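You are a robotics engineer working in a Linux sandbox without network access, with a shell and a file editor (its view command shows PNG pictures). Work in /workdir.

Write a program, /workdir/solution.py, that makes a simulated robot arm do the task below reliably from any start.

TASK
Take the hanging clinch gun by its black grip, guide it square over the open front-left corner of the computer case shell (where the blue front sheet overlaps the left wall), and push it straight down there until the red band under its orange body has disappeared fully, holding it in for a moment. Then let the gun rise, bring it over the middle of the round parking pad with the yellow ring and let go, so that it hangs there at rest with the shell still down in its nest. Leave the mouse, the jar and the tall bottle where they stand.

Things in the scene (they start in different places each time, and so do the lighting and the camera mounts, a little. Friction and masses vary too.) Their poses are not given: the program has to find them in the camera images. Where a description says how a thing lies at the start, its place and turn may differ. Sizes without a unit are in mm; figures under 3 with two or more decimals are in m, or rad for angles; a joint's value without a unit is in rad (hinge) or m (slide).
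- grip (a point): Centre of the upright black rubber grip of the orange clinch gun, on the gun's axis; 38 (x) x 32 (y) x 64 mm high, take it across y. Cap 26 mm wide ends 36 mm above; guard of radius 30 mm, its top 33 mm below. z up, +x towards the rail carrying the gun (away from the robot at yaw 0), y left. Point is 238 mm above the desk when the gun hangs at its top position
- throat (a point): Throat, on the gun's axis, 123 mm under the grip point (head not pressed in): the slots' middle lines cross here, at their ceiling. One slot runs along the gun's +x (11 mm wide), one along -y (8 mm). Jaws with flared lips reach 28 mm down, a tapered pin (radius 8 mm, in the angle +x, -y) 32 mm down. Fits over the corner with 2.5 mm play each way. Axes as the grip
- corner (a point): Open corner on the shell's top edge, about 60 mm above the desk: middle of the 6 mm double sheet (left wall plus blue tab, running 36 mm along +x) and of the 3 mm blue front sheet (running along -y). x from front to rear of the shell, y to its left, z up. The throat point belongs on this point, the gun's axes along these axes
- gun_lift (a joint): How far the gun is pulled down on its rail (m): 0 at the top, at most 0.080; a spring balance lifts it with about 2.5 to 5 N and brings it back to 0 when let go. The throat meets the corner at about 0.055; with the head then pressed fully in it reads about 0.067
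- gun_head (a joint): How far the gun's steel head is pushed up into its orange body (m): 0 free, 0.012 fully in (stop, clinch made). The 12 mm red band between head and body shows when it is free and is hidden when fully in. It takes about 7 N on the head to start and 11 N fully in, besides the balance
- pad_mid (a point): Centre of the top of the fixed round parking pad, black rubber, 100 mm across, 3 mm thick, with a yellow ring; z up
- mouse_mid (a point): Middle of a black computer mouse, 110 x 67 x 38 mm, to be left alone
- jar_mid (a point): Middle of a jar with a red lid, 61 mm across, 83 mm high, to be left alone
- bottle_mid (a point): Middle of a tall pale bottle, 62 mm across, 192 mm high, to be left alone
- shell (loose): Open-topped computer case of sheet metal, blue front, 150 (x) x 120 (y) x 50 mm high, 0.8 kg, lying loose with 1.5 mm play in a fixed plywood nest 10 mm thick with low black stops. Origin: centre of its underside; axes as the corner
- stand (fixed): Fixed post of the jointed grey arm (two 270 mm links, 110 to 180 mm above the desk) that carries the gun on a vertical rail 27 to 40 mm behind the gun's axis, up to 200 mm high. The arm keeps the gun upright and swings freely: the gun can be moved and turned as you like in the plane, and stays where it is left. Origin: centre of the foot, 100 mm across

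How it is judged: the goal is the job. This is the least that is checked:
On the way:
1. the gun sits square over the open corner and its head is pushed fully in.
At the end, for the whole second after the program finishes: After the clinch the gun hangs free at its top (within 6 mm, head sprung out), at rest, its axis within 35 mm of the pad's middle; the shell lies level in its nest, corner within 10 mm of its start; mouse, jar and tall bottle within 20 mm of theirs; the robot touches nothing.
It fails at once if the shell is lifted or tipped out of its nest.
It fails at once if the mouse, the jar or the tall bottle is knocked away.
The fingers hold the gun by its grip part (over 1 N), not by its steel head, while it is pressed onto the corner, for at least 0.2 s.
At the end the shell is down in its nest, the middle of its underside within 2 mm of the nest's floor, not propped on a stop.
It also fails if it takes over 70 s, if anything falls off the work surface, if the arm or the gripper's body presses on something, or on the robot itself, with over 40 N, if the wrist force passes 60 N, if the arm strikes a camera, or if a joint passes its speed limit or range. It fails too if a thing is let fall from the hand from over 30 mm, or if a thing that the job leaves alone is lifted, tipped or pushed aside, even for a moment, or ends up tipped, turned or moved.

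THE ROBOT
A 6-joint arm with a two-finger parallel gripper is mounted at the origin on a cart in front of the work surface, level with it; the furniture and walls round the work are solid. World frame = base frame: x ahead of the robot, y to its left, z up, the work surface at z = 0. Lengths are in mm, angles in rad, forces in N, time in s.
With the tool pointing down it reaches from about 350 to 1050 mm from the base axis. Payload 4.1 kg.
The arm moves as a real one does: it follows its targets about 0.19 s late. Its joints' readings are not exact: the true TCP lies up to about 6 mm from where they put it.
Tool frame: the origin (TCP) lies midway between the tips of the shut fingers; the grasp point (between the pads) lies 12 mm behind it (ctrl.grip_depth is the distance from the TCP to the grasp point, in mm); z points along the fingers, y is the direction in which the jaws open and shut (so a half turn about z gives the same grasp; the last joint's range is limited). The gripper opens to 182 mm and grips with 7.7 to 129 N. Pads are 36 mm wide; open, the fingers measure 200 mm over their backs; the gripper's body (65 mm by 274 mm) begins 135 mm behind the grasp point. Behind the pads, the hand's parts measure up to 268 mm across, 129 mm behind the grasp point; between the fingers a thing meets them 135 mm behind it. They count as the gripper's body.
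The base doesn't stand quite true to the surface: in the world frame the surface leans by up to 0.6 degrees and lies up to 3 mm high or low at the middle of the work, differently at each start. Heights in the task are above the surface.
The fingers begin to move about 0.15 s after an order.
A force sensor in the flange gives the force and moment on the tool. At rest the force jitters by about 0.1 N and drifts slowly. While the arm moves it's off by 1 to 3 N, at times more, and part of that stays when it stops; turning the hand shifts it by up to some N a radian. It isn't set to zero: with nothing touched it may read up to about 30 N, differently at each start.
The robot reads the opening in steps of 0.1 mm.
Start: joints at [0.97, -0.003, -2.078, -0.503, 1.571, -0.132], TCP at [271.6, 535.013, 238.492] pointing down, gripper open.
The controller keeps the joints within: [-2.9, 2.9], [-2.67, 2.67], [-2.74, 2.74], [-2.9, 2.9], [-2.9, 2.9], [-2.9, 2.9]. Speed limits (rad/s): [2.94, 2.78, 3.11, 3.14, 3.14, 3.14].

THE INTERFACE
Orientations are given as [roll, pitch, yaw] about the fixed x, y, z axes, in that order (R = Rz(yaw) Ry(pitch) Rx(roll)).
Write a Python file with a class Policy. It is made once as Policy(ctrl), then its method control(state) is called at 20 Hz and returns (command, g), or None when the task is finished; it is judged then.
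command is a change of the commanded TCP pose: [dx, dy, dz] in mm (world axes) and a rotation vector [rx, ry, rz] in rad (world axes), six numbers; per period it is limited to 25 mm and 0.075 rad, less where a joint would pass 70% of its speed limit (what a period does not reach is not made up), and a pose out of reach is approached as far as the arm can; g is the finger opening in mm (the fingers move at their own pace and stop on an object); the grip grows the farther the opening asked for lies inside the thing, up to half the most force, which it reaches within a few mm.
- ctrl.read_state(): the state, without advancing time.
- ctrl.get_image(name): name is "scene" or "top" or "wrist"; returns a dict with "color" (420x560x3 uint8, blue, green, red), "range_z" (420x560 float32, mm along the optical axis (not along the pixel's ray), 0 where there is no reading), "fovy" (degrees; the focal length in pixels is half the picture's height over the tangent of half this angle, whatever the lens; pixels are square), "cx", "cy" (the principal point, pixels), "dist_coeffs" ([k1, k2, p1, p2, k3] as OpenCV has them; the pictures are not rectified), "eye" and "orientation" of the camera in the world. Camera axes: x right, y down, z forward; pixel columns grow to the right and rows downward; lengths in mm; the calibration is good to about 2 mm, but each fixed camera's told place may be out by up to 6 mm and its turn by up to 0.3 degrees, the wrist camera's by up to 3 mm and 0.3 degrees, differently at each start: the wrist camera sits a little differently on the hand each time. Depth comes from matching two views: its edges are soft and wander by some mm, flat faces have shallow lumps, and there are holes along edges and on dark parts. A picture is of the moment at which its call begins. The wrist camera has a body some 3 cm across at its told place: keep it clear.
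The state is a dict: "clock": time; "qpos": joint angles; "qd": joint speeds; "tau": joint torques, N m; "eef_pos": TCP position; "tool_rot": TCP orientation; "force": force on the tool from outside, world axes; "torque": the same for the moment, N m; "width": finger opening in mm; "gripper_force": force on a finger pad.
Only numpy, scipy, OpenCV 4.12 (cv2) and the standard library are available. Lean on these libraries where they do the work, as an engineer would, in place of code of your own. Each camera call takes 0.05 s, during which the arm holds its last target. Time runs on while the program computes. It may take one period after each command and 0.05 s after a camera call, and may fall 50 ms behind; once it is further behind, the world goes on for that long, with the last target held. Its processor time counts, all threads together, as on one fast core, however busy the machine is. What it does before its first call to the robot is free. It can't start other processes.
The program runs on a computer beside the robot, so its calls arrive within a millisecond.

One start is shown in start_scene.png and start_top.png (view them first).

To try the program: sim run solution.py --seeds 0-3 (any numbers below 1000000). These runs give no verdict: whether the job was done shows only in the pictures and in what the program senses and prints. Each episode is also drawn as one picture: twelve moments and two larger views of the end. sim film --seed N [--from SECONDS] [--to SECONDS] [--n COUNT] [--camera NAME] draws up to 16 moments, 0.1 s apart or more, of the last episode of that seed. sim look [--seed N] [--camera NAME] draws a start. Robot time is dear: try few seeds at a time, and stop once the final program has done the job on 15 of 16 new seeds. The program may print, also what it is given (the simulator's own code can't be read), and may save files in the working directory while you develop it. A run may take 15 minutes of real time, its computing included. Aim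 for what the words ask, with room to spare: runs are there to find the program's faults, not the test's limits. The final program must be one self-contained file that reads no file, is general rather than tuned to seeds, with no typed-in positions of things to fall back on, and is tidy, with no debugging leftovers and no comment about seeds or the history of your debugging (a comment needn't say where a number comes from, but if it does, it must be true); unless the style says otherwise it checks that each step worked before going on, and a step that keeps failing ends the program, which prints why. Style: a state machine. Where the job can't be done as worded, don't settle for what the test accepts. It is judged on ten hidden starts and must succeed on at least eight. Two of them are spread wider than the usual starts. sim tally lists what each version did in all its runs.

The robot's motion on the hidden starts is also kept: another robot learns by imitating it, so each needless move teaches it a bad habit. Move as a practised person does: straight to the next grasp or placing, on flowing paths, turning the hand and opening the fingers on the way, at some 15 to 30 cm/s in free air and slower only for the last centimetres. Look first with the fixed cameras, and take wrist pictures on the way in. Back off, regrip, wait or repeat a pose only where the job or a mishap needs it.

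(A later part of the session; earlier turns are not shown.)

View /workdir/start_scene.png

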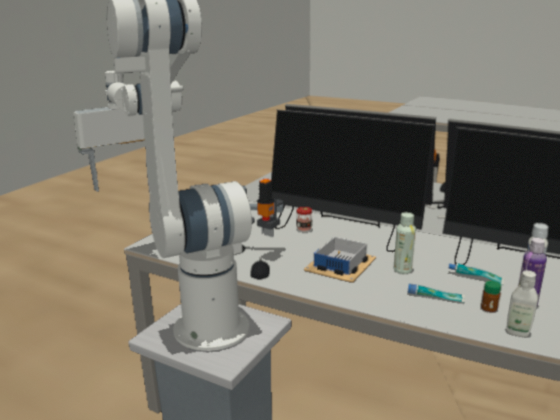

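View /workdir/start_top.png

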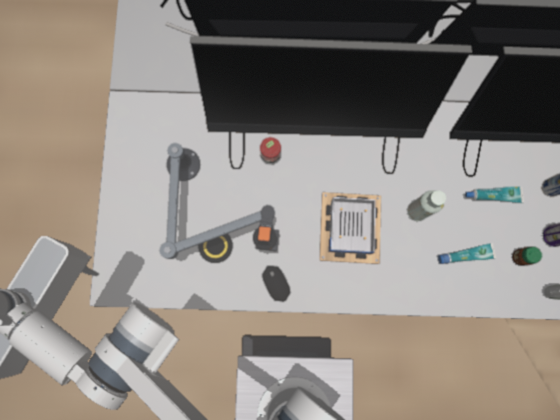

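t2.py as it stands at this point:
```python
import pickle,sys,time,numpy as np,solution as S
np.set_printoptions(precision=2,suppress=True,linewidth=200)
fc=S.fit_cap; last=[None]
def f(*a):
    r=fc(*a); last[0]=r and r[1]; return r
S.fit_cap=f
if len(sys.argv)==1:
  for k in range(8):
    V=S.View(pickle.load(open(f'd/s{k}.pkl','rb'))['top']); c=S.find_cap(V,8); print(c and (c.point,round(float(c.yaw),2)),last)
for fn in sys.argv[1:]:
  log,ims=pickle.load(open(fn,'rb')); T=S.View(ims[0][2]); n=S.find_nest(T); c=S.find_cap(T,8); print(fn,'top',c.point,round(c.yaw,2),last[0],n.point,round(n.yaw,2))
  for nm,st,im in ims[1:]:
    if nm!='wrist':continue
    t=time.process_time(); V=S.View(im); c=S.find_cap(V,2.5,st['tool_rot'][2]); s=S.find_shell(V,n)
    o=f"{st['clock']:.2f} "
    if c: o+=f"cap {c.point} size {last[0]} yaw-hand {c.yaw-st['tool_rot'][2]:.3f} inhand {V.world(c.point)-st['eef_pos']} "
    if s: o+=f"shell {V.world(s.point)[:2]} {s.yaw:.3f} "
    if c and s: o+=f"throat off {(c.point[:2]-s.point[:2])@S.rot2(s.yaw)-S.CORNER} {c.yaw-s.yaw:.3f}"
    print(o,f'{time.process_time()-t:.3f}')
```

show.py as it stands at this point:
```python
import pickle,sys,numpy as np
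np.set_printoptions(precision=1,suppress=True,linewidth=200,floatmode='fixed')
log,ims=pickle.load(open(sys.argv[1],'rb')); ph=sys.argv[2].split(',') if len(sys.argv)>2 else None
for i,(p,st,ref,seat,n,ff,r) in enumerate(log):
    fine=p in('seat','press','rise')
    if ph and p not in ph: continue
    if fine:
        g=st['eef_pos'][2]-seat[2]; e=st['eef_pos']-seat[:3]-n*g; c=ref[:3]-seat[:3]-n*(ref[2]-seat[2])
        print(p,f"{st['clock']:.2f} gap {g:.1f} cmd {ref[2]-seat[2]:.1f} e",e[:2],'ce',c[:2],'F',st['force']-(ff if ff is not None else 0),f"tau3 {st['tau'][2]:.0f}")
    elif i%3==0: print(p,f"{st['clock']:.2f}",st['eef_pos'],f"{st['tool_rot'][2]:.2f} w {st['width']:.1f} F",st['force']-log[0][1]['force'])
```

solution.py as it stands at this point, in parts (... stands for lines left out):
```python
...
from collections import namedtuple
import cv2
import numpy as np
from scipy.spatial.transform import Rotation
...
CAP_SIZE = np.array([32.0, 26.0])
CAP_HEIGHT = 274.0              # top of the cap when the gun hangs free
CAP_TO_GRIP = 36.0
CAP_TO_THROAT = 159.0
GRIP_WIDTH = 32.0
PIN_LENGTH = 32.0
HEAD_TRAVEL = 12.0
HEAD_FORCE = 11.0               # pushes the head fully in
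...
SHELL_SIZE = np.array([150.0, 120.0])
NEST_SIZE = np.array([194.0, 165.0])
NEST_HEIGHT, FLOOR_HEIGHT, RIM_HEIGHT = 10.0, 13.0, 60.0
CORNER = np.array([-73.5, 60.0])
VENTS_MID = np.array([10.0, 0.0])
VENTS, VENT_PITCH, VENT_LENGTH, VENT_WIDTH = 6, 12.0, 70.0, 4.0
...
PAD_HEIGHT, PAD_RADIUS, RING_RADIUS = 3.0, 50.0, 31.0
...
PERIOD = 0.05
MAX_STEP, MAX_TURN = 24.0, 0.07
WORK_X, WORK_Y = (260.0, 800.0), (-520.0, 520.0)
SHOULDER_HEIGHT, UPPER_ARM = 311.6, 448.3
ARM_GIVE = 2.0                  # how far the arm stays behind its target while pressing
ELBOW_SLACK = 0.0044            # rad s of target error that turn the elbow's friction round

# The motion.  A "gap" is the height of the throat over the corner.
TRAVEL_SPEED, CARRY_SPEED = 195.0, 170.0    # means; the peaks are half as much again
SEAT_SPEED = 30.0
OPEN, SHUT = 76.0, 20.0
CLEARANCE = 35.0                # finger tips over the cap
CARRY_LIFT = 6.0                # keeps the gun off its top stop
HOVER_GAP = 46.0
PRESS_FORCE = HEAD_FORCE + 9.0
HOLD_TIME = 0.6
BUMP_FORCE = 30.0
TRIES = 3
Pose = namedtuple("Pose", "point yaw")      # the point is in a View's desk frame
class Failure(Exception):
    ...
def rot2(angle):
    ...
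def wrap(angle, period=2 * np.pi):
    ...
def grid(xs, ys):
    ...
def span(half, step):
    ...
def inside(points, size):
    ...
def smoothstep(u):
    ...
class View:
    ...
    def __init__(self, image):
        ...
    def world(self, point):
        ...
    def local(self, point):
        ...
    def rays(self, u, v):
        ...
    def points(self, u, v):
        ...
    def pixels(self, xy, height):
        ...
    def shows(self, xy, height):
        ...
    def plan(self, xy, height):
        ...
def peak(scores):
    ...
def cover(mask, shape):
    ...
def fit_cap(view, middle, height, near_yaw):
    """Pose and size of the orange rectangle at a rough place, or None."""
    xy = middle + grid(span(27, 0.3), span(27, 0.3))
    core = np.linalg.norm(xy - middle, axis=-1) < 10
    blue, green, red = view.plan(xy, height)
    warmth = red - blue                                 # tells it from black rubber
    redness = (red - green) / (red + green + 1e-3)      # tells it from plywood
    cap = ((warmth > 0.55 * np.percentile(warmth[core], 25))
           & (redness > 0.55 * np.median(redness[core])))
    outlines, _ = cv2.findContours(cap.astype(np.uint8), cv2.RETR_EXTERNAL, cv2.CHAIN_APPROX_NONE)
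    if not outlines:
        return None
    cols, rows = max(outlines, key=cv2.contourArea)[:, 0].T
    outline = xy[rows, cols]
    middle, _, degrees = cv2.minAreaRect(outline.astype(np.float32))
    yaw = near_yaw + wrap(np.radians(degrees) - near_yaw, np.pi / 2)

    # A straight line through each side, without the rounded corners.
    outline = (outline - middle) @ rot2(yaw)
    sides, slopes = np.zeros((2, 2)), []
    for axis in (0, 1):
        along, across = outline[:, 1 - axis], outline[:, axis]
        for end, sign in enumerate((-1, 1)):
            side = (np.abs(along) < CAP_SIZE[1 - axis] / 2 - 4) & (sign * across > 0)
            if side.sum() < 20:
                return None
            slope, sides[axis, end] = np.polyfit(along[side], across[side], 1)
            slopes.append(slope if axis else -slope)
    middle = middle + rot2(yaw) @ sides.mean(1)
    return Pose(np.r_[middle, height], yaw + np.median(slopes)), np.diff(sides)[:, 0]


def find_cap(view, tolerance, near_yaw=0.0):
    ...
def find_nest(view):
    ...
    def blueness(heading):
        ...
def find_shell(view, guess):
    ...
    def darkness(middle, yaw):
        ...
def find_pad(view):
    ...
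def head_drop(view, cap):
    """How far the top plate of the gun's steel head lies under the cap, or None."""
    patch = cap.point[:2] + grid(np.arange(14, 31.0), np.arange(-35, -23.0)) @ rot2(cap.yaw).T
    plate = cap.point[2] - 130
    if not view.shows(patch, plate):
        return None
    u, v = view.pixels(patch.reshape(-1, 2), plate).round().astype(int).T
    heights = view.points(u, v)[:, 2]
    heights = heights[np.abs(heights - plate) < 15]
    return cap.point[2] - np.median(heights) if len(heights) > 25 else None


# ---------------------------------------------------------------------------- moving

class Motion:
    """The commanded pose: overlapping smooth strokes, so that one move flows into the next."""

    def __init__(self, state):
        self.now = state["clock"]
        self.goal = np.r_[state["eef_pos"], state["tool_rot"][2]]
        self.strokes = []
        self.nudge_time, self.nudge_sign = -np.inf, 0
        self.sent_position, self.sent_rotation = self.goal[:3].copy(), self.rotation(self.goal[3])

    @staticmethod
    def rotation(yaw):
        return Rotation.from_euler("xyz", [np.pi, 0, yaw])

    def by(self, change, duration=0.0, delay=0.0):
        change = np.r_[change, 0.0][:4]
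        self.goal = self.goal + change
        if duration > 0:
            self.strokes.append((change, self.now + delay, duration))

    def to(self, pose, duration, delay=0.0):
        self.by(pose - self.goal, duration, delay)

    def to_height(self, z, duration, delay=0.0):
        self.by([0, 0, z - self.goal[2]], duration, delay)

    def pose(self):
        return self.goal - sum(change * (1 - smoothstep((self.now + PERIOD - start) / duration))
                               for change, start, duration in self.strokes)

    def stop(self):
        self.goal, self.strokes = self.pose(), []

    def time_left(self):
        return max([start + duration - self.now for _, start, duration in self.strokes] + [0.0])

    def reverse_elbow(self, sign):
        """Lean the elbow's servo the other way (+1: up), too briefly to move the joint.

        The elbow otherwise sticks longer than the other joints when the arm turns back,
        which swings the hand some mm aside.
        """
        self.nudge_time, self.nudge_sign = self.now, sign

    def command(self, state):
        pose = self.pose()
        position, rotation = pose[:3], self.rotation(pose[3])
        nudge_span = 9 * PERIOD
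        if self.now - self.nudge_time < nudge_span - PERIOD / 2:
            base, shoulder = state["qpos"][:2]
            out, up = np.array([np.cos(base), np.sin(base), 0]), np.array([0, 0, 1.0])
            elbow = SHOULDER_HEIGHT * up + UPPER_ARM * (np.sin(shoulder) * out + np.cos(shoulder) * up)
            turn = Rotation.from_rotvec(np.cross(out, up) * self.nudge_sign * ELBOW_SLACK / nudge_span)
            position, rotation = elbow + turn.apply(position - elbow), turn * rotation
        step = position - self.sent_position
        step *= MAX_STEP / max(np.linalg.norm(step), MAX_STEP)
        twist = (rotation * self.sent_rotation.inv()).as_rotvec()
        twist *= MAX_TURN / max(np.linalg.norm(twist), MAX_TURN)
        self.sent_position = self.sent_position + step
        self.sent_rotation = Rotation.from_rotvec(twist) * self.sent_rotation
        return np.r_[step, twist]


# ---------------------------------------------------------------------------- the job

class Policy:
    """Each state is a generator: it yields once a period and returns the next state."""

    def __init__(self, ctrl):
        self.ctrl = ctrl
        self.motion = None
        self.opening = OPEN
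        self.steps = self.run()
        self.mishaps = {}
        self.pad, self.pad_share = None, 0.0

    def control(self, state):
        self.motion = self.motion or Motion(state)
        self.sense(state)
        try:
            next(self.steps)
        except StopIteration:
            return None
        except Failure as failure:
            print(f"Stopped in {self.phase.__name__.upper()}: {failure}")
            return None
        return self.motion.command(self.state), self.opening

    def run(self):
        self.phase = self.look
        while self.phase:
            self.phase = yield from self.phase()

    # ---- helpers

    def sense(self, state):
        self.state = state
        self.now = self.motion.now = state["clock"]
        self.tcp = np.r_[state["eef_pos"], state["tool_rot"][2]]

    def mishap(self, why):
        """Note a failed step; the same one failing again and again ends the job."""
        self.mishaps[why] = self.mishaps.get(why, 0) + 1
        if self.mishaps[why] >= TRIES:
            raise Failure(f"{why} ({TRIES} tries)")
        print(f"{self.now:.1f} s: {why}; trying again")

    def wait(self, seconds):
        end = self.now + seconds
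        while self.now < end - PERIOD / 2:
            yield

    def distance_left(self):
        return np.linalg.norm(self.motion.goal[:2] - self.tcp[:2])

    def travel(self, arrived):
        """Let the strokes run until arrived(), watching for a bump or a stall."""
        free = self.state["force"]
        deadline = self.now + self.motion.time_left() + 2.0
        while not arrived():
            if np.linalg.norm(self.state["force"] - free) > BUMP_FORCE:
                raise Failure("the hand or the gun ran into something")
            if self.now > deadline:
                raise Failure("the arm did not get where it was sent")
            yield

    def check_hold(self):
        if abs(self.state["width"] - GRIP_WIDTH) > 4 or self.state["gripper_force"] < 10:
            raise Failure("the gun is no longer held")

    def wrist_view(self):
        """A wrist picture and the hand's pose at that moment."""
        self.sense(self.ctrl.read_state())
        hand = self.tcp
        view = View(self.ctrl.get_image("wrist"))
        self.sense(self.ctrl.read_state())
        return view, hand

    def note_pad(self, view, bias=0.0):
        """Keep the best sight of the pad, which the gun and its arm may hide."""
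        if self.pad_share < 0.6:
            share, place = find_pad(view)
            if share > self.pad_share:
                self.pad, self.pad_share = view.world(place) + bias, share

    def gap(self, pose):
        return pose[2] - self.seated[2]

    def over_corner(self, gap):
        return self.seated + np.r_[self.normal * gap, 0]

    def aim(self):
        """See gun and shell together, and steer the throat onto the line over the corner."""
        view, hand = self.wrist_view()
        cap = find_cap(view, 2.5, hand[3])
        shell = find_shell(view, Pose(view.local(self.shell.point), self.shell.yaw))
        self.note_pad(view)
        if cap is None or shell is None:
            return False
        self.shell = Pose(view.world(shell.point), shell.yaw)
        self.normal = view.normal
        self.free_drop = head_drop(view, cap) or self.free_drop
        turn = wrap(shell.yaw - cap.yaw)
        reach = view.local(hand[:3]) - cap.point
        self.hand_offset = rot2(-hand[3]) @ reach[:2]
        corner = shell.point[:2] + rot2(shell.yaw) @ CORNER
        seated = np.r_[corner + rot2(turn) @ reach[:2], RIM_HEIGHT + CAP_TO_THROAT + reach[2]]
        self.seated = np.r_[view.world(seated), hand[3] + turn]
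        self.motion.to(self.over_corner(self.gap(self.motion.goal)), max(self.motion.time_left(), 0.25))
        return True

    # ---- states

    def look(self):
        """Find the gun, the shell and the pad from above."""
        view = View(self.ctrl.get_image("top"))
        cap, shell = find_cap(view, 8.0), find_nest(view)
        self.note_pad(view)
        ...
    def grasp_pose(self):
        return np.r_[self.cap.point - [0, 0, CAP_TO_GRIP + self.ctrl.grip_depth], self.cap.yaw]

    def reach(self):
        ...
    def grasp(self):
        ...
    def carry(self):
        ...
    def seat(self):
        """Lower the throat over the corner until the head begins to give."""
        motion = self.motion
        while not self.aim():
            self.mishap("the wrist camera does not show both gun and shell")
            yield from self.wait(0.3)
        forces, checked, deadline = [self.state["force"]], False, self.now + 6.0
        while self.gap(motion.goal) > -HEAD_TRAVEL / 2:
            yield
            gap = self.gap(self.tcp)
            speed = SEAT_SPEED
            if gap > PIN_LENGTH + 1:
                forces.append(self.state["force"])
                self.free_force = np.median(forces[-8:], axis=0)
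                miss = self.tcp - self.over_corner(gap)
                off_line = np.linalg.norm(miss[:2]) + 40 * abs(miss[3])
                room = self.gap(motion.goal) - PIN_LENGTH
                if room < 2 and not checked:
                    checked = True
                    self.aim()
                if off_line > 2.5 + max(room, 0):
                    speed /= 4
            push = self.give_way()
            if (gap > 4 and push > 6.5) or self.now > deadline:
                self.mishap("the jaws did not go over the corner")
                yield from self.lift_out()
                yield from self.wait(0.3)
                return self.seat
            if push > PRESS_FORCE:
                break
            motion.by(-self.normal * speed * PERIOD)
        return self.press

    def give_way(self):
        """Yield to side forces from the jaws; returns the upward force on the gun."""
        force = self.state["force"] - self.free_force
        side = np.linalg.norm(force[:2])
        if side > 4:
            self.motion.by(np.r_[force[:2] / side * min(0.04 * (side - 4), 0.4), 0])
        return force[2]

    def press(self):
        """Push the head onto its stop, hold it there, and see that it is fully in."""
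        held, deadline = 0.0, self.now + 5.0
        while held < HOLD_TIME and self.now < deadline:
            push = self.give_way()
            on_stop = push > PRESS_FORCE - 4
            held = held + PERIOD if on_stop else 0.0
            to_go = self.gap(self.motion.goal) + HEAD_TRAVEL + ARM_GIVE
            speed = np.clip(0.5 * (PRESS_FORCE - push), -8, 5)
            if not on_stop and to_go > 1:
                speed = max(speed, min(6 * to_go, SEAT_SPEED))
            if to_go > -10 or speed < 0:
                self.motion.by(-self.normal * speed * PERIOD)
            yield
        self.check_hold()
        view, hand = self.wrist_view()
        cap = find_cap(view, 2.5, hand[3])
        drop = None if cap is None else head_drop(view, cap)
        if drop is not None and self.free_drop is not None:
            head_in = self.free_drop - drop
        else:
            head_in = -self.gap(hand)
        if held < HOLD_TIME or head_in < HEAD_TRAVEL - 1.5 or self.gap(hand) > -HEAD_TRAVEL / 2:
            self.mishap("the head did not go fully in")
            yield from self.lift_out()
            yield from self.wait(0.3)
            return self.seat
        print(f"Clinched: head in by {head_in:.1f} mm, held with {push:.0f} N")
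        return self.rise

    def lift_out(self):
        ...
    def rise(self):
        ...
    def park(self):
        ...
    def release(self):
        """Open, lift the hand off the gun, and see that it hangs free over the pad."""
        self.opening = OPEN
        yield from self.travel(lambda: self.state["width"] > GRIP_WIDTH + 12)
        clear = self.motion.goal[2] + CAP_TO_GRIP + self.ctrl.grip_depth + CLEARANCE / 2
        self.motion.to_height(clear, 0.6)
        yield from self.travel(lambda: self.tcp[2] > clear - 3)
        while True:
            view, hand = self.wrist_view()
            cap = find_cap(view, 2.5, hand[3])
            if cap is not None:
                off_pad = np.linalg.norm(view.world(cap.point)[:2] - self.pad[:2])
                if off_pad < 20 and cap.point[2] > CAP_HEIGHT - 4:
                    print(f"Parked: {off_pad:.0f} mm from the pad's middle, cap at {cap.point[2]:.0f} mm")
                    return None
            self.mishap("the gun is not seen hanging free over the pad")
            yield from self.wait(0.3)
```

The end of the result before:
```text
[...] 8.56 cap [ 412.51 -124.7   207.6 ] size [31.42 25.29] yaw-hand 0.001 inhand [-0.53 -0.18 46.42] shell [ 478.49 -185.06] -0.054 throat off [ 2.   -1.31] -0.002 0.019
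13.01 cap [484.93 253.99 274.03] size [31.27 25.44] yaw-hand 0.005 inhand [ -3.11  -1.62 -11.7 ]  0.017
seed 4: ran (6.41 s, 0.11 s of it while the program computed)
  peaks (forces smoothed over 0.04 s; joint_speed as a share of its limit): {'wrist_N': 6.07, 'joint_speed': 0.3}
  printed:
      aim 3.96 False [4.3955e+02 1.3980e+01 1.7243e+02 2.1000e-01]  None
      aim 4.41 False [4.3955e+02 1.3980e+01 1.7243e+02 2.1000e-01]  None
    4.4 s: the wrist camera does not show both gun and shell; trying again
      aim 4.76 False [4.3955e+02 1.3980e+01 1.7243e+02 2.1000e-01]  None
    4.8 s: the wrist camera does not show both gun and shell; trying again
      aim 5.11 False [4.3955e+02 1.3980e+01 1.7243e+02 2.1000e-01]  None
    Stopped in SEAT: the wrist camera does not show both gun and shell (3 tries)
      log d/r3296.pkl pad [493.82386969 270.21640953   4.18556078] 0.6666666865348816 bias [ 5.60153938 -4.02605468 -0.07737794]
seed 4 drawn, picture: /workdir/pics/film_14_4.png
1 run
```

```bash
cd /workdir; python3 t2.py d/r3296.pkl; python3 -c "
import pickle,cv2,numpy as np
l,i=pickle.load(open('d/r3296.pkl','rb')); cv2.imwrite('a.png',np.hstack([x[2]['color'] for x in i[1:4]]))"
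```

View /workdir/a.png

```text
d/r3296.pkl top [475.18 129.4  270.64] -0.07 [33.48 27.52] [528. -24.   0.] 0.21
2.46 cap [476.74 125.39 272.36] size [31.31 25.08] yaw-hand -0.021 inhand [ 12.01 -14.21 -34.83] shell [523.5  -29.36] 0.199 throat off [ 50.43 100.21] -0.261 0.021
3.91 shell [523.52 -29.16] 0.199  0.020
4.36 shell [522.81 -29.05] 0.199  0.020
4.71 shell [522.74 -29.03] 0.199  0.020
5.06 shell [522.75 -29.02] 0.198  0.020
```

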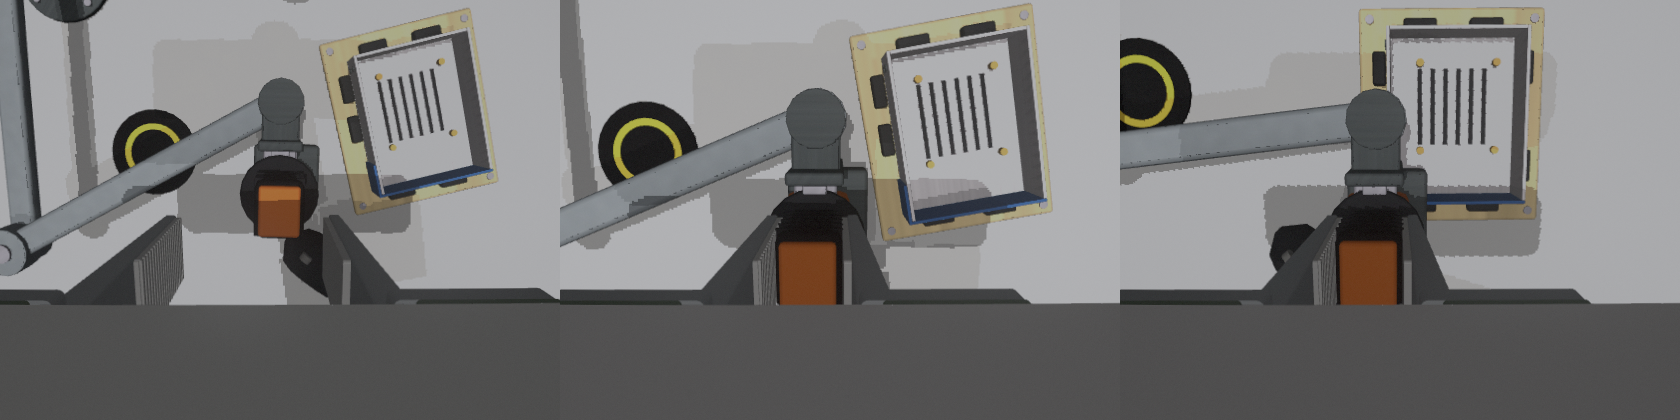

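```bash
cd /workdir; python3 - <<'E'
s=open('solution.py').read()
def rep(a,b):
    global s
    assert s.count(a)==1,a
    s=s.replace(a,b)
rep('''    middle = middle + rot2(yaw) @ sides.mean(1)
''','''    if CAP_SIZE[0] - 10 < sides[0, 1] - sides[0, 0] < CAP_SIZE[0] - 1.5:    # near end behind the hand
        sides[0, 0], slopes = sides[0, 1] - CAP_SIZE[0] + 0.5, slopes[1:]
    middle = middle + rot2(yaw) @ sides.mean(1)
''')
rep('''CLEARANCE = 35.0 ''','''GRASP_SHIFT = np.array([-3.0, 0.0, 5.0])    # from the grip's centre: keeps the cap in sight
CLEARANCE = 35.0 ''')
rep('''        return np.r_[self.cap.point - [0, 0, CAP_TO_GRIP + self.ctrl.grip_depth], self.cap.yaw]
''','''        rise = GRASP_SHIFT[2] - CAP_TO_GRIP - self.ctrl.grip_depth
        return np.r_[self.cap.point + np.r_[rot2(self.cap.yaw) @ GRASP_SHIFT[:2], rise], self.cap.yaw]
''')
rep("clear = self.motion.goal[2] + CAP_TO_GRIP + self.ctrl.grip_depth + CLEARANCE / 2","clear = self.motion.goal[2] + self.cap.point[2] - self.grasp_pose()[2] + CLEARANCE / 2")
rep('''        self.nudge_time, self.nudge_sign = -np.inf, 0
''','''        self.trim = np.zeros(3)
        self.nudge_time, self.nudge_sign = -np.inf, 0
''')
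rep('''    def reverse_elbow(''','''    def counter(self, error):
        """Lean against a sideways error; the lean fades unless it is renewed."""
        self.trim[:2] -= 0.3 * np.clip(error, -3, 3)

    def reverse_elbow(''')
rep('''        position, rotation = pose[:3], self.rotation(pose[3])
''','''        position, rotation = pose[:3] + self.trim, self.rotation(pose[3])
        self.trim *= 0.7
''')
a=s.index("    def give_way(self):"); b=s.index("    def press(self):")
s=s[:a]+s[b:]
rep('''    # ---- states
''','''    def keep_line(self):
        """Stay over the corner, yielding to side forces; returns the upward force on the gun."""
        force = self.state["force"] - self.free_force
        side = np.linalg.norm(force[:2])
        if side > 4:
            shift = np.r_[force[:2] / side * min(0.04 * (side - 4), 0.4), 0, 0]
            self.motion.by(shift)
            self.seated = self.seated + shift
        gap = self.gap(self.tcp)
        if gap < HOVER_GAP - 2:
            self.motion.counter((self.tcp - self.over_corner(gap))[:2])
        return force[2]

    # ---- states
''')
s=s.replace("self.give_way()","self.keep_line()")
open('solution.py','w').write(s)
E
python3 t2.py d/r3296.pkl; cat solution.py tail.py tail2.py > dev2.py; sim run dev2.py --seeds 4;  cat solution.py tail.py > dev.py; sim run dev.py --seeds 2
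```

```text
d/r3296.pkl top [475.18 129.4  270.64] -0.07 [33.48 27.52] [528. -24.   0.] 0.21
2.46 cap [476.74 125.39 272.36] size [31.31 25.08] yaw-hand -0.021 inhand [ 12.01 -14.21 -34.83] shell [523.5  -29.36] 0.199 throat off [ 50.43 100.21] -0.261 0.019
3.91 cap [466.74  96.03 263.53] size [31.5  24.96] yaw-hand -0.000 inhand [-0.06  0.67 45.36] shell [523.52 -29.16] 0.199 throat off [36.09 73.4 ] -0.180 0.019
4.36 cap [447.39  22.03 262.19] size [31.5  25.04] yaw-hand 0.000 inhand [-0.05  0.39 45.57] shell [522.81 -29.05] 0.199 throat off [2.99 4.95] -0.011 0.020
4.71 cap [443.3   15.68 261.86] size [31.5  25.08] yaw-hand 0.001 inhand [-0.1   0.38 45.49] shell [522.74 -29.03] 0.199 throat off [-2.18 -0.5 ] 0.011 0.019
5.06 cap [442.72  15.48 262.07] size [31.5  25.08] yaw-hand 0.001 inhand [-0.08  0.38 45.52] shell [522.75 -29.02] 0.198 throat off [-2.85 -0.67] 0.012 0.019
seed 4: ran (26.61 s, 0.11 s of it while the program computed)
  peaks (forces smoothed over 0.04 s; joint_speed as a share of its limit): {'wrist_N': 30.29, 'joint_speed': 0.29}
  printed:
      aim 3.96 True [4.3955e+02 1.4840e+01 1.8142e+02 2.0000e-01] [-2.5 -0.5] 134.11699330201805
      aim 4.41 True [4.3895e+02 1.4890e+01 1.8101e+02 2.0000e-01] [-2.6 -0.4] 134.25817252121033
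      aim 4.96 True [4.3897e+02 1.4900e+01 1.8099e+02 2.0000e-01] [-2.6 -0.4] 134.30814615755602
    probe [1.  0.2] 30 [-9.2 -2.1  2.8] [ 3.72 -0.08] 0.006 [524.  -28.8   1.5]
    probe [-1.  -0.2] 11 [7.6 1.3 0.8] [3.24 0.09] 0.005 [523.9 -28.8   1.5]
    probe [-0.2  1. ] 39 [-6.5 -7.5 -0.1] [3.36 2.47] 0.021 [523.1 -27.8   1.5]
    probe [ 0.2 -1. ] 26 [12.2 10.4  1.8] [ 2.27 -2.8 ] -0.004 [524.2 -29.9   1.4]
    Clinched: head in by 12.2 mm, held with 27 N
    Parked: 1 mm from the pad's middle, cap at 272 mm
      log d/r3296.pkl pad [493.80699621 270.1807931    4.17600939] 0.6500000357627869 bias [ 5.51634773 -4.04844097 -0.12289769]
seed 4 drawn, picture: /workdir/pics/film_15_4.png
1 run
seed 2: ran (13.96 s, 0.11 s of it while the program computed)
  peaks (forces smoothed over 0.04 s; joint_speed as a share of its limit): {'wrist_N': 30.55, 'joint_speed': 0.23}
  printed:
      aim 4.61 True [ 4.0660e+02 -1.2341e+02  1.7363e+02 -6.0000e-02] [-2.3  0. ] 135.00203451320746
      aim 5.06 True [ 4.0643e+02 -1.2250e+02  1.7334e+02 -6.0000e-02] [-2.5  0.1] 135.11106842455797
      aim 5.61 True [ 4.0676e+02 -1.2210e+02  1.7327e+02 -5.0000e-02] [-2.4  0.1] 135.104794471226
    Clinched: head in by 12.1 mm, held with 26 N
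    Parked: 0 mm from the pad's middle, cap at 274 mm
      log d/r3026.pkl pad [484.05515882 254.48447651   1.26262687] 0.5836734175682068 bias [ -6.99592834  -4.97543455 -10.4184203 ]
seed 2 drawn, picture: /workdir/pics/film_16_2.png
1 run
```

```bash
cd /workdir; python3 show.py d/r3296.pkl seat,press | awk 'NR<45 || NR%5==0' | head -100; python3 show.py d/r3026.pkl press,rise; python3 t2.py d/r3026.pkl
```

```text
seat 4.36 gap 46.0 cmd 46.4 e [5.3 6.8] ce [ 0.5 -0.0] F [-9.1  3.0 -0.2] tau3 11
seat 4.46 gap 46.5 cmd 44.9 e [3.5 2.1] ce [ 0.4 -0.0] F [-0.0  0.3 -0.5] tau3 10
seat 4.51 gap 46.5 cmd 43.4 e [2.8 1.3] ce [ 0.2 -0.0] F [0.6 0.6 0.0] tau3 9
seat 4.56 gap 46.6 cmd 41.9 e [2.4 0.9] ce [ 0.1 -0.0] F [0.1 0.9 0.1] tau3 8
seat 4.61 gap 46.3 cmd 40.4 e [2.0 0.8] ce [0.0 0.0] F [0.7 0.0 1.3] tau3 6
seat 4.66 gap 45.4 cmd 38.9 e [1.2 0.8] ce [0.0 0.0] F [1.2 0.1 0.5] tau3 6
seat 4.71 gap 44.0 cmd 37.4 e [0.1 0.9] ce [0.0 0.0] F [ 0.3 -0.0  0.4] tau3 6
seat 4.76 gap 42.4 cmd 35.9 e [-1.0  1.1] ce [0.0 0.0] F [-0.7  0.0 -0.3] tau3 8
seat 4.81 gap 41.6 cmd 34.4 e [-1.1  1.0] ce [0.0 0.0] F [-0.5 -0.4  0.4] tau3 9
seat 4.86 gap 41.1 cmd 32.9 e [-0.7  0.8] ce [0.0 0.0] F [-0.2  0.1  1.3] tau3 9
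seat 4.91 gap 40.3 cmd 31.4 e [-0.3  0.5] ce [-0.0 -0.0] F [ 0.0 -0.1  0.2] tau3 8
seat 5.01 gap 37.3 cmd 29.9 e [0.2 0.1] ce [-0.0 -0.0] F [-0.4  0.5 -0.1] tau3 9
seat 5.06 gap 35.7 cmd 28.4 e [ 0.3 -0.0] ce [-0.0 -0.0] F [-0.2  0.4 -0.2] tau3 8
seat 5.11 gap 34.3 cmd 26.9 e [ 0.4 -0.1] ce [-0.0 -0.0] F [-0.2  0.3 -0.1] tau3 7
seat 5.16 gap 33.0 cmd 25.4 e [ 0.4 -0.1] ce [0.0 0.0] F [0.2 0.1 0.2] tau3 7
seat 5.21 gap 31.6 cmd 23.9 e [ 0.5 -0.1] ce [0.0 0.0] F [ 0.6 -0.1  0.5] tau3 7
seat 5.26 gap 30.2 cmd 22.4 e [ 0.4 -0.1] ce [0.0 0.0] F [ 0.6 -0.6  0.8] tau3 7
seat 5.31 gap 28.7 cmd 20.9 e [ 0.3 -0.0] ce [0.0 0.0] F [ 0.4 -0.1  0.9] tau3 7
seat 5.36 gap 27.2 cmd 19.4 e [ 0.2 -0.0] ce [0.0 0.0] F [-0.2  0.4  0.7] tau3 7
seat 5.41 gap 25.6 cmd 17.9 e [0.1 0.0] ce [0.0 0.0] F [0.3 0.1 0.6] tau3 7
seat 5.46 gap 24.1 cmd 16.4 e [0.0 0.0] ce [0.0 0.0] F [ 0.3 -0.3  0.8] tau3 7
seat 5.51 gap 22.6 cmd 14.9 e [0.0 0.0] ce [0.0 0.0] F [0.4 0.0 1.0] tau3 7
seat 5.56 gap 21.1 cmd 13.4 e [0.1 0.0] ce [0.0 0.0] F [0.2 0.2 0.7] tau3 7
seat 5.61 gap 19.6 cmd 11.9 e [0.1 0.0] ce [0.0 0.0] F [ 0.3 -0.0  0.9] tau3 7
seat 5.66 gap 18.1 cmd 10.4 e [0.1 0.0] ce [0.0 0.0] F [-0.1  0.5  0.7] tau3 7
seat 5.71 gap 16.6 cmd 8.9 e [0.1 0.0] ce [0.0 0.0] F [ 0.3 -0.2  1.6] tau3 7
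seat 5.76 gap 15.1 cmd 7.4 e [0.2 0.0] ce [0.0 0.0] F [ 0.2 -0.1  1.2] tau3 7
seat 5.81 gap 13.6 cmd 5.9 e [0.2 0.0] ce [0.0 0.0] F [ 0.3 -0.2  1.4] tau3 7
seat 5.86 gap 12.1 cmd 4.4 e [0.2 0.0] ce [0.0 0.0] F [-0.1 -0.7  1.1] tau3 7
seat 5.91 gap 10.6 cmd 2.9 e [0.2 0.1] ce [0.0 0.0] F [-0.4 -0.4  1.3] tau3 6
seat 5.96 gap 9.1 cmd 1.4 e [0.2 0.1] ce [0.0 0.0] F [-0.2 -0.3  1.3] tau3 6
seat 6.01 gap 7.6 cmd -0.1 e [0.2 0.1] ce [-0.0 -0.0] F [ 0.2 -0.7  1.0] tau3 6
seat 6.06 gap 6.1 cmd -1.6 e [0.2 0.1] ce [-0.0 -0.0] F [0.6 0.0 0.8] tau3 6
seat 6.11 gap 4.6 cmd -3.1 e [0.2 0.1] ce [-0.0 -0.0] F [ 0.1 -0.3  1.1] tau3 6
seat 6.16 gap 3.1 cmd -4.6 e [0.2 0.1] ce [-0.0 -0.0] F [ 0.3 -0.5  0.7] tau3 6
press 6.21 gap 1.6 cmd -5.8 e [0.2 0.1] ce [-0.0 -0.0] F [0.7 0.1 1.4] tau3 6
press 6.26 gap 0.1 cmd -4.9 e [0.2 0.1] ce [-0.0 -0.0] F [ 0.3 -0.3  1.8] tau3 6
press 6.31 gap -1.3 cmd -3.6 e [0.2 0.1] ce [-0.0 -0.0] F [-1.7 -0.4  7.2] tau3 6
press 6.36 gap -2.3 cmd -1.9 e [0.5 0.1] ce [-0.0 -0.0] F [-1.9 -0.5  8.9] tau3 6
press 6.41 gap -3.0 cmd -0.0 e [0.5 0.1] ce [-0.0 -0.0] F [-0.7 -0.4  8.5] tau3 6
press 6.46 gap -3.1 cmd 2.0 e [0.5 0.1] ce [0.0 0.0] F [-1.4 -0.5  9.0] tau3 9
press 6.51 gap -3.1 cmd 4.0 e [0.5 0.1] ce [0.0 0.0] F [-0.9 -0.5  9.0] tau3 16
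press 6.56 gap -3.1 cmd 5.8 e [0.5 0.1] ce [0.0 0.0] F [-0.9 -0.4  8.7] tau3 24
press 6.61 gap -3.0 cmd 7.5 e [0.1 0.1] ce [0.0 0.0] F [ 2.9 -1.1  9.7] tau3 33
press 6.66 gap -3.2 cmd 8.8 e [-1.2  0.3] ce [0.0 0.0] F [ 2.0 -1.0  8.7] tau3 43
press 6.91 gap 2.4 cmd 10.0 e [-3.1  0.6] ce [0.0 0.0] F [ 1.9  0.7 -0.7] tau3 45
press 7.16 gap 8.8 cmd 10.0 e [-0.6  0.2] ce [0.0 0.0] F [ 0.2 -0.4  0.2] tau3 44
press 7.41 gap 10.2 cmd 10.0 e [-0.0  0.1] ce [0.2 0.0] F [ 0.2 -0.1 -0.1] tau3 45
press 7.66 gap 10.9 cmd 10.0 e [0.5 0.0] ce [1.2 0.2] F [0.1 0.2 0.1] tau3 45
press 7.91 gap 12.0 cmd 10.0 e [ 1.5 -0.1] ce [2.2 0.4] F [ 0.1  0.3 -0.4] tau3 45
press 8.16 gap 11.1 cmd 10.0 e [ 2.0 -0.2] ce [3.1 0.6] F [ 0.2 -0.2  0.2] tau3 45
press 8.41 gap 9.9 cmd 10.0 e [2.3 0.3] ce [4.1 0.8] F [-1.8 -1.0  0.7] tau3 45
press 8.66 gap 10.1 cmd 10.0 e [3.7 1.4] ce [5.1 1.0] F [-2.4 -0.8 -0.0] tau3 46
press 8.91 gap 10.5 cmd 10.0 e [5.1 1.5] ce [6.1 1.2] F [-4.2 -0.6  0.8] tau3 47
press 9.16 gap 10.1 cmd 10.0 e [5.5 1.6] ce [6.1 1.2] F [-8.7 -2.0  2.5] tau3 48
press 9.46 gap 10.0 cmd 10.0 e [5.5 1.6] ce [3.9 0.8] F [-9.2 -2.3  2.7] tau3 46
press 9.71 gap 10.4 cmd 10.0 e [5.6 1.6] ce [0.2 0.0] F [-9.3 -2.6 -1.4] tau3 27
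press 9.96 gap 14.2 cmd 10.0 e [6.5 1.4] ce [0.0 0.0] F [-12.1  -3.2  -1.6] tau3 13
press 10.21 gap 14.8 cmd 10.0 e [6.6 1.4] ce [0.0 0.0] F [-12.3  -2.8  -1.8] tau3 12
press 10.46 gap 14.8 cmd 10.0 e [6.6 1.4] ce [0.0 0.0] F [-12.6  -2.7  -1.9] tau3 12
press 10.71 gap 14.7 cmd 10.0 e [6.3 1.5] ce [-1.0 -0.2] F [-9.6 -2.4 -1.4] tau3 14
press 10.96 gap 14.7 cmd 10.0 e [5.6 1.6] ce [-2.0 -0.4] F [-9.6 -2.4 -1.7] tau3 14
press 11.21 gap 15.2 cmd 10.0 e [5.1 1.7] ce [-2.4 -0.5] F [-5.9 -1.7 -1.2] tau3 12
press 11.51 gap 15.5 cmd 10.0 e [5.0 1.7] ce [-2.1 -0.4] F [-4.9 -1.3 -0.9] tau3 12
press 11.76 gap 15.5 cmd 10.0 e [5.0 1.7] ce [-0.5 -0.1] F [-5.2 -1.4 -0.8] tau3 16
press 12.01 gap 15.5 cmd 10.0 e [5.0 1.7] ce [0.0 0.0] F [-4.8 -1.3 -0.9] tau3 24
press 12.26 gap 15.5 cmd 10.0 e [5.0 1.7] ce [0.0 0.0] F [-4.8 -1.0 -0.8] tau3 25
press 12.51 gap 15.5 cmd 10.0 e [5.0 1.7] ce [0.0 0.0] F [-4.7 -1.5 -0.8] tau3 25
press 12.76 gap 15.5 cmd 10.0 e [5.0 1.7] ce [-0.1  0.6] F [-4.8 -1.1 -0.9] tau3 25
press 13.01 gap 15.5 cmd 10.0 e [5.0 1.7] ce [-0.3  1.6] F [-5.0 -1.3 -0.7] tau3 25
press 13.26 gap 15.5 cmd 10.0 e [5.0 1.7] ce [-0.5  2.5] F [-5.0 -1.2 -1.1] tau3 24
press 13.51 gap 15.5 cmd 10.0 e [5.0 1.7] ce [-0.7  3.5] F [-4.7 -1.2 -0.9] tau3 23
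press 13.76 gap 15.5 cmd 10.0 e [4.9 3.0] ce [-0.9  4.5] F [-7.2 -3.5  0.1] tau3 22
press 14.01 gap 15.5 cmd 10.0 e [4.9 3.9] ce [-1.1  5.5] F [-9.0 -3.9  1.1] tau3 21
press 14.26 gap 15.5 cmd 10.0 e [4.8 4.8] ce [-1.3  6.5] F [-11.1  -4.6   1.4] tau3 20
press 14.51 gap 15.4 cmd 10.0 e [4.7 5.8] ce [-1.5  7.5] F [-12.1  -6.0  -0.1] tau3 19
press 14.76 gap 15.4 cmd 10.0 e [4.6 6.4] ce [-1.6  7.8] F [-11.8  -8.1  -0.7] tau3 18
press 15.06 gap 15.4 cmd 10.0 e [4.6 6.5] ce [-1.4  7.0] F [-11.6  -8.7  -1.2] tau3 18
press 15.31 gap 15.4 cmd 10.0 e [4.6 6.5] ce [-0.3  1.7] F [-11.2  -8.8  -1.4] tau3 20
press 15.56 gap 15.4 cmd 10.0 e [4.6 6.2] ce [0.0 0.0] F [-13.9  -5.0   0.3] tau3 25
press 15.81 gap 15.4 cmd 10.0 e [4.7 5.0] ce [0.0 0.0] F [-12.6  -2.8   0.5] tau3 25
press 16.06 gap 15.4 cmd 10.0 e [4.7 4.9] ce [0.0 0.0] F [-12.4  -2.8   0.7] tau3 25
press 16.31 gap 15.4 cmd 10.0 e [4.7 4.9] ce [ 0.1 -0.6] F [-12.4  -2.7   0.4] tau3 26
press 16.56 gap 15.4 cmd 10.0 e [4.7 4.3] ce [ 0.3 -1.6] F [-11.2  -2.3   0.0] tau3 26
press 16.81 gap 15.0 cmd 10.0 e [4.7 3.5] ce [ 0.5 -2.5] F [-8.6 -0.8  2.3] tau3 27
press 17.06 gap 14.8 cmd 10.0 e [4.7 2.6] ce [ 0.7 -3.5] F [-6.2  0.0  1.2] tau3 28
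press 17.31 gap 14.7 cmd 10.0 e [4.8 0.9] ce [ 0.9 -4.5] F [-2.7  0.7  0.5] tau3 22
press 17.56 gap 14.5 cmd 10.0 e [ 4.9 -3.6] ce [ 1.1 -5.3] F [-1.4  5.0  1.5] tau3 6
press 17.81 gap 13.3 cmd 10.0 e [ 4.1 -4.0] ce [ 1.1 -5.3] F [-0.1  7.4  2.1] tau3 9
press 18.11 gap 13.3 cmd 10.0 e [ 4.1 -4.0] ce [ 0.5 -2.6] F [-0.4  7.7  2.1] tau3 8
press 18.36 gap 13.0 cmd 10.0 e [ 3.7 -4.0] ce [0.0 0.0] F [0.7 5.5 0.9] tau3 5
press 18.61 gap 12.9 cmd 10.0 e [ 3.6 -4.0] ce [0.0 0.0] F [-0.1  6.3  1.5] tau3 4
press 18.86 gap 12.9 cmd 10.0 e [ 3.6 -4.0] ce [0.0 0.0] F [-0.2  6.4  1.9] tau3 3
press 19.11 gap 12.9 cmd 8.5 e [ 3.6 -4.1] ce [0.0 0.0] F [-0.1  6.5  1.6] tau3 3
press 19.36 gap 8.7 cmd 1.0 e [-0.2 -3.2] ce [0.0 0.0] F [2.9 0.1 1.0] tau3 4
press 19.61 gap 1.5 cmd -6.5 e [-0.5  1.7] ce [-0.0 -0.0] F [ 0.3 -1.7  2.0] tau3 6
press 19.86 gap -5.4 cmd -12.5 e [1.2 1.6] ce [-0.0 -0.0] F [-2.0 -0.0 10.3] tau3 1
press 20.11 gap -10.1 cmd -13.9 e [1.0 1.6] ce [-0.0 -0.0] F [ 2.0 -0.6 11.2] tau3 0
press 20.36 gap -11.4 cmd -14.9 e [1.0 1.7] ce [-0.0 -0.0] F [ 2.2 -1.1 12.3] tau3 -0
press 20.61 gap -12.5 cmd -15.9 e [1.0 1.7] ce [-0.0 -0.0] F [ 1.9 -0.8 12.6] tau3 -1
press 6.86 gap 1.5 cmd -7.6 e [ 0.1 -0.2] ce [-0.0  0.0] F [0.6 0.4 1.5] tau3 6
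press 6.91 gap 0.2 cmd -9.1 e [ 0.2 -0.2] ce [-0.0  0.0] F [-1.4  1.2  8.7] tau3 4
press 6.96 gap -0.9 cmd -10.6 e [ 0.7 -0.5] ce [-0.0  0.0] F [-1.0  1.0  9.1] tau3 1
press 7.01 gap -2.3 cmd -11.6 e [ 1.0 -0.7] ce [-0.0  0.0] F [-0.9  0.5  9.8] tau3 1
press 7.06 gap -4.0 cmd -12.3 e [ 1.1 -0.7] ce [-0.0  0.0] F [-0.9  0.8 10.0] tau3 1
press 7.11 gap -5.7 cmd -12.8 e [ 1.0 -0.7] ce [-0.0  0.0] F [ 0.3  0.4 10.8] tau3 2
press 7.16 gap -7.2 cmd -13.2 e [ 1.0 -0.7] ce [-0.0  0.0] F [ 1.1  0.1 11.1] tau3 1
press 7.21 gap -8.3 cmd -13.4 e [ 1.0 -0.7] ce [-0.0  0.0] F [ 1.5  0.0 11.4] tau3 1
press 7.26 gap -9.2 cmd -13.6 e [ 1.0 -0.7] ce [-0.0  0.0] F [ 1.6 -0.3 11.6] tau3 1
press 7.31 gap -9.8 cmd -13.8 e [ 1.0 -0.6] ce [-0.0  0.0] F [ 2.0 -0.1 12.0] tau3 0
press 7.36 gap -10.2 cmd -14.0 e [ 1.0 -0.6] ce [-0.0  0.0] F [ 2.0  0.1 11.9] tau3 -0
press 7.41 gap -10.5 cmd -14.2 e [ 1.0 -0.6] ce [-0.0  0.0] F [ 1.9  0.2 12.2] tau3 -0
press 7.46 gap -10.8 cmd -14.4 e [ 1.0 -0.6] ce [-0.0  0.0] F [ 2.2  0.3 12.1] tau3 -0
press 7.51 gap -11.0 cmd -14.6 e [ 1.0 -0.6] ce [-0.0  0.0] F [ 2.2  0.2 11.9] tau3 -1
press 7.56 gap -11.2 cmd -14.8 e [ 1.0 -0.6] ce [-0.0  0.0] F [ 2.0  0.1 12.3] tau3 -1
press 7.61 gap -11.3 cmd -14.8 e [ 1.1 -0.7] ce [-0.0  0.0] F [-0.9  1.9 18.9] tau3 -1
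press 7.66 gap -11.4 cmd -14.8 e [ 1.2 -0.8] ce [-0.0  0.0] F [-3.3  3.1 22.3] tau3 -2
press 7.71 gap -11.4 cmd -14.7 e [ 1.4 -0.9] ce [-0.0  0.0] F [-4.1  2.7 22.4] tau3 -3
press 7.76 gap -11.4 cmd -14.6 e [ 1.5 -0.9] ce [-0.0  0.0] F [-4.3  2.3 23.4] tau3 -3
press 7.81 gap -11.4 cmd -14.5 e [ 1.5 -1.0] ce [-0.0  0.0] F [-4.2  2.5 23.8] tau3 -3
press 7.86 gap -11.4 cmd -14.4 e [ 1.6 -1.0] ce [-0.0  0.0] F [-4.5  2.6 25.3] tau3 -4
press 7.91 gap -11.4 cmd -14.3 e [ 1.6 -1.0] ce [-0.0  0.0] F [-4.3  2.8 25.7] tau3 -4
press 7.96 gap -11.4 cmd -14.1 e [ 1.6 -1.0] ce [-0.0  0.0] F [-4.1  2.5 26.1] tau3 -4
press 8.01 gap -11.4 cmd -13.9 e [ 1.7 -1.0] ce [-0.0  0.0] F [-4.2  2.6 26.4] tau3 -4
press 8.06 gap -11.4 cmd -13.8 e [ 1.7 -1.1] ce [-0.0  0.0] F [-4.2  2.4 26.4] tau3 -5
press 8.11 gap -11.4 cmd -13.6 e [ 1.7 -1.1] ce [-0.0  0.0] F [-4.2  2.6 26.4] tau3 -4
press 8.16 gap -11.4 cmd -13.5 e [ 1.8 -1.1] ce [-0.0  0.0] F [-4.1  2.8 26.3] tau3 -4
rise 8.21 gap -11.4 cmd -13.1 e [ 1.8 -1.1] ce [-0.0  0.0] F [-4.2  2.5 26.2] tau3 -4
rise 8.31 gap -11.4 cmd -12.2 e [ 1.8 -1.1] ce [-0.0  0.0] F [-4.2  2.7 26.3] tau3 -2
rise 8.36 gap -11.4 cmd -10.7 e [ 1.8 -1.2] ce [-0.0  0.0] F [-4.3  2.6 26.3] tau3 10
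rise 8.41 gap -11.4 cmd -8.7 e [ 1.8 -1.1] ce [-0.0  0.0] F [-3.3  2.2 23.7] tau3 19
rise 8.46 gap -11.3 cmd -6.2 e [ 1.7 -1.1] ce [-0.0  0.0] F [ 1.4 -0.2 11.3] tau3 28
rise 8.51 gap -11.2 cmd -3.4 e [ 1.1 -0.8] ce [-0.0  0.0] F [ 2.2 -2.4 11.4] tau3 38
rise 8.56 gap -10.9 cmd -0.3 e [ 0.4 -0.4] ce [-0.0  0.0] F [ 1.6 -1.5 10.1] tau3 42
rise 8.61 gap -9.6 cmd 3.2 e [ 0.1 -0.3] ce [ 0.0 -0.0] F [ 1.7 -1.8  9.1] tau3 42
rise 8.66 gap -7.6 cmd 6.8 e [ 0.1 -0.3] ce [ 0.0 -0.0] F [ 0.4 -0.9  8.8] tau3 42
rise 8.71 gap -5.2 cmd 10.7 e [ 0.2 -0.3] ce [ 0.0 -0.0] F [-1.1 -0.6  7.3] tau3 43
rise 8.76 gap -2.6 cmd 14.6 e [ 0.2 -0.3] ce [ 0.0 -0.0] F [-1.3 -0.3  6.5] tau3 42
rise 8.81 gap 0.1 cmd 18.5 e [ 0.2 -0.3] ce [ 0.0 -0.0] F [ 1.1 -2.6  6.6] tau3 39
rise 8.86 gap 2.2 cmd 22.5 e [-0.7  0.2] ce [ 0.0 -0.0] F [ 0.6 -0.7  0.3] tau3 43
rise 8.91 gap 4.0 cmd 26.4 e [-2.0  0.9] ce [ 0.0 -0.0] F [ 1.7 -0.2 -1.0] tau3 50
rise 8.96 gap 6.6 cmd 30.1 e [-3.0  1.4] ce [ 0.0 -0.0] F [ 3.2 -0.1 -4.5] tau3 53
rise 9.01 gap 10.8 cmd 33.7 e [-2.8  1.3] ce [ 0.0 -0.0] F [ 0.8  0.7 -2.3] tau3 52
rise 9.06 gap 15.7 cmd 37.0 e [-2.1  0.9] ce [ 0.0 -0.0] F [-0.1 -0.1 -1.5] tau3 50
rise 9.11 gap 20.9 cmd 40.1 e [-1.0  0.4] ce [ 0.0 -0.0] F [-0.4 -0.3 -1.8] tau3 48
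rise 9.16 gap 25.8 cmd 42.8 e [ 0.1 -0.2] ce [ 0.0 -0.0] F [ 0.5 -1.0 -2.3] tau3 46
d/r3026.pkl top [464.3  150.65 265.59] -0.21 [32.86 26.96] [ 488. -192.    0.] -0.05
2.31 cap [460.94 154.66 274.11] size [31.52 25.41] yaw-hand -0.037 inhand [  1.84 -15.91 -47.14]  0.017
4.56 cap [432.99 -42.2  267.16] size [31.76 25.19] yaw-hand 0.002 inhand [ 2.48 -0.38 41.23] shell [ 478.14 -186.76] -0.055 throat off [18.   83.56] -0.040 0.019
5.01 cap [ 416.27 -117.41  266.22] size [31.46 25.26] yaw-hand 0.002 inhand [ 2.66 -0.43 41.18] shell [ 478.17 -185.69] -0.054 throat off [5.48 7.09] -0.006 0.019
5.56 cap [ 410.26 -123.59  259.21] size [31.51 25.31] yaw-hand 0.001 inhand [ 2.62 -0.42 41.25] shell [ 478.31 -185.3 ] -0.054 throat off [-0.32  0.13] -0.001 0.018
8.21 cap [ 411.63 -124.31  207.53] size [31.46 25.34] yaw-hand 0.001 inhand [ 2.44 -0.31 41.3 ] shell [ 478.46 -185.1 ] -0.054 throat off [ 1.17 -0.88] -0.000 0.018
12.61 cap [484.66 253.89 274.15] size [31.2 25.5] yaw-hand 0.000 inhand [  0.16  -1.52 -12.09]  0.016
```

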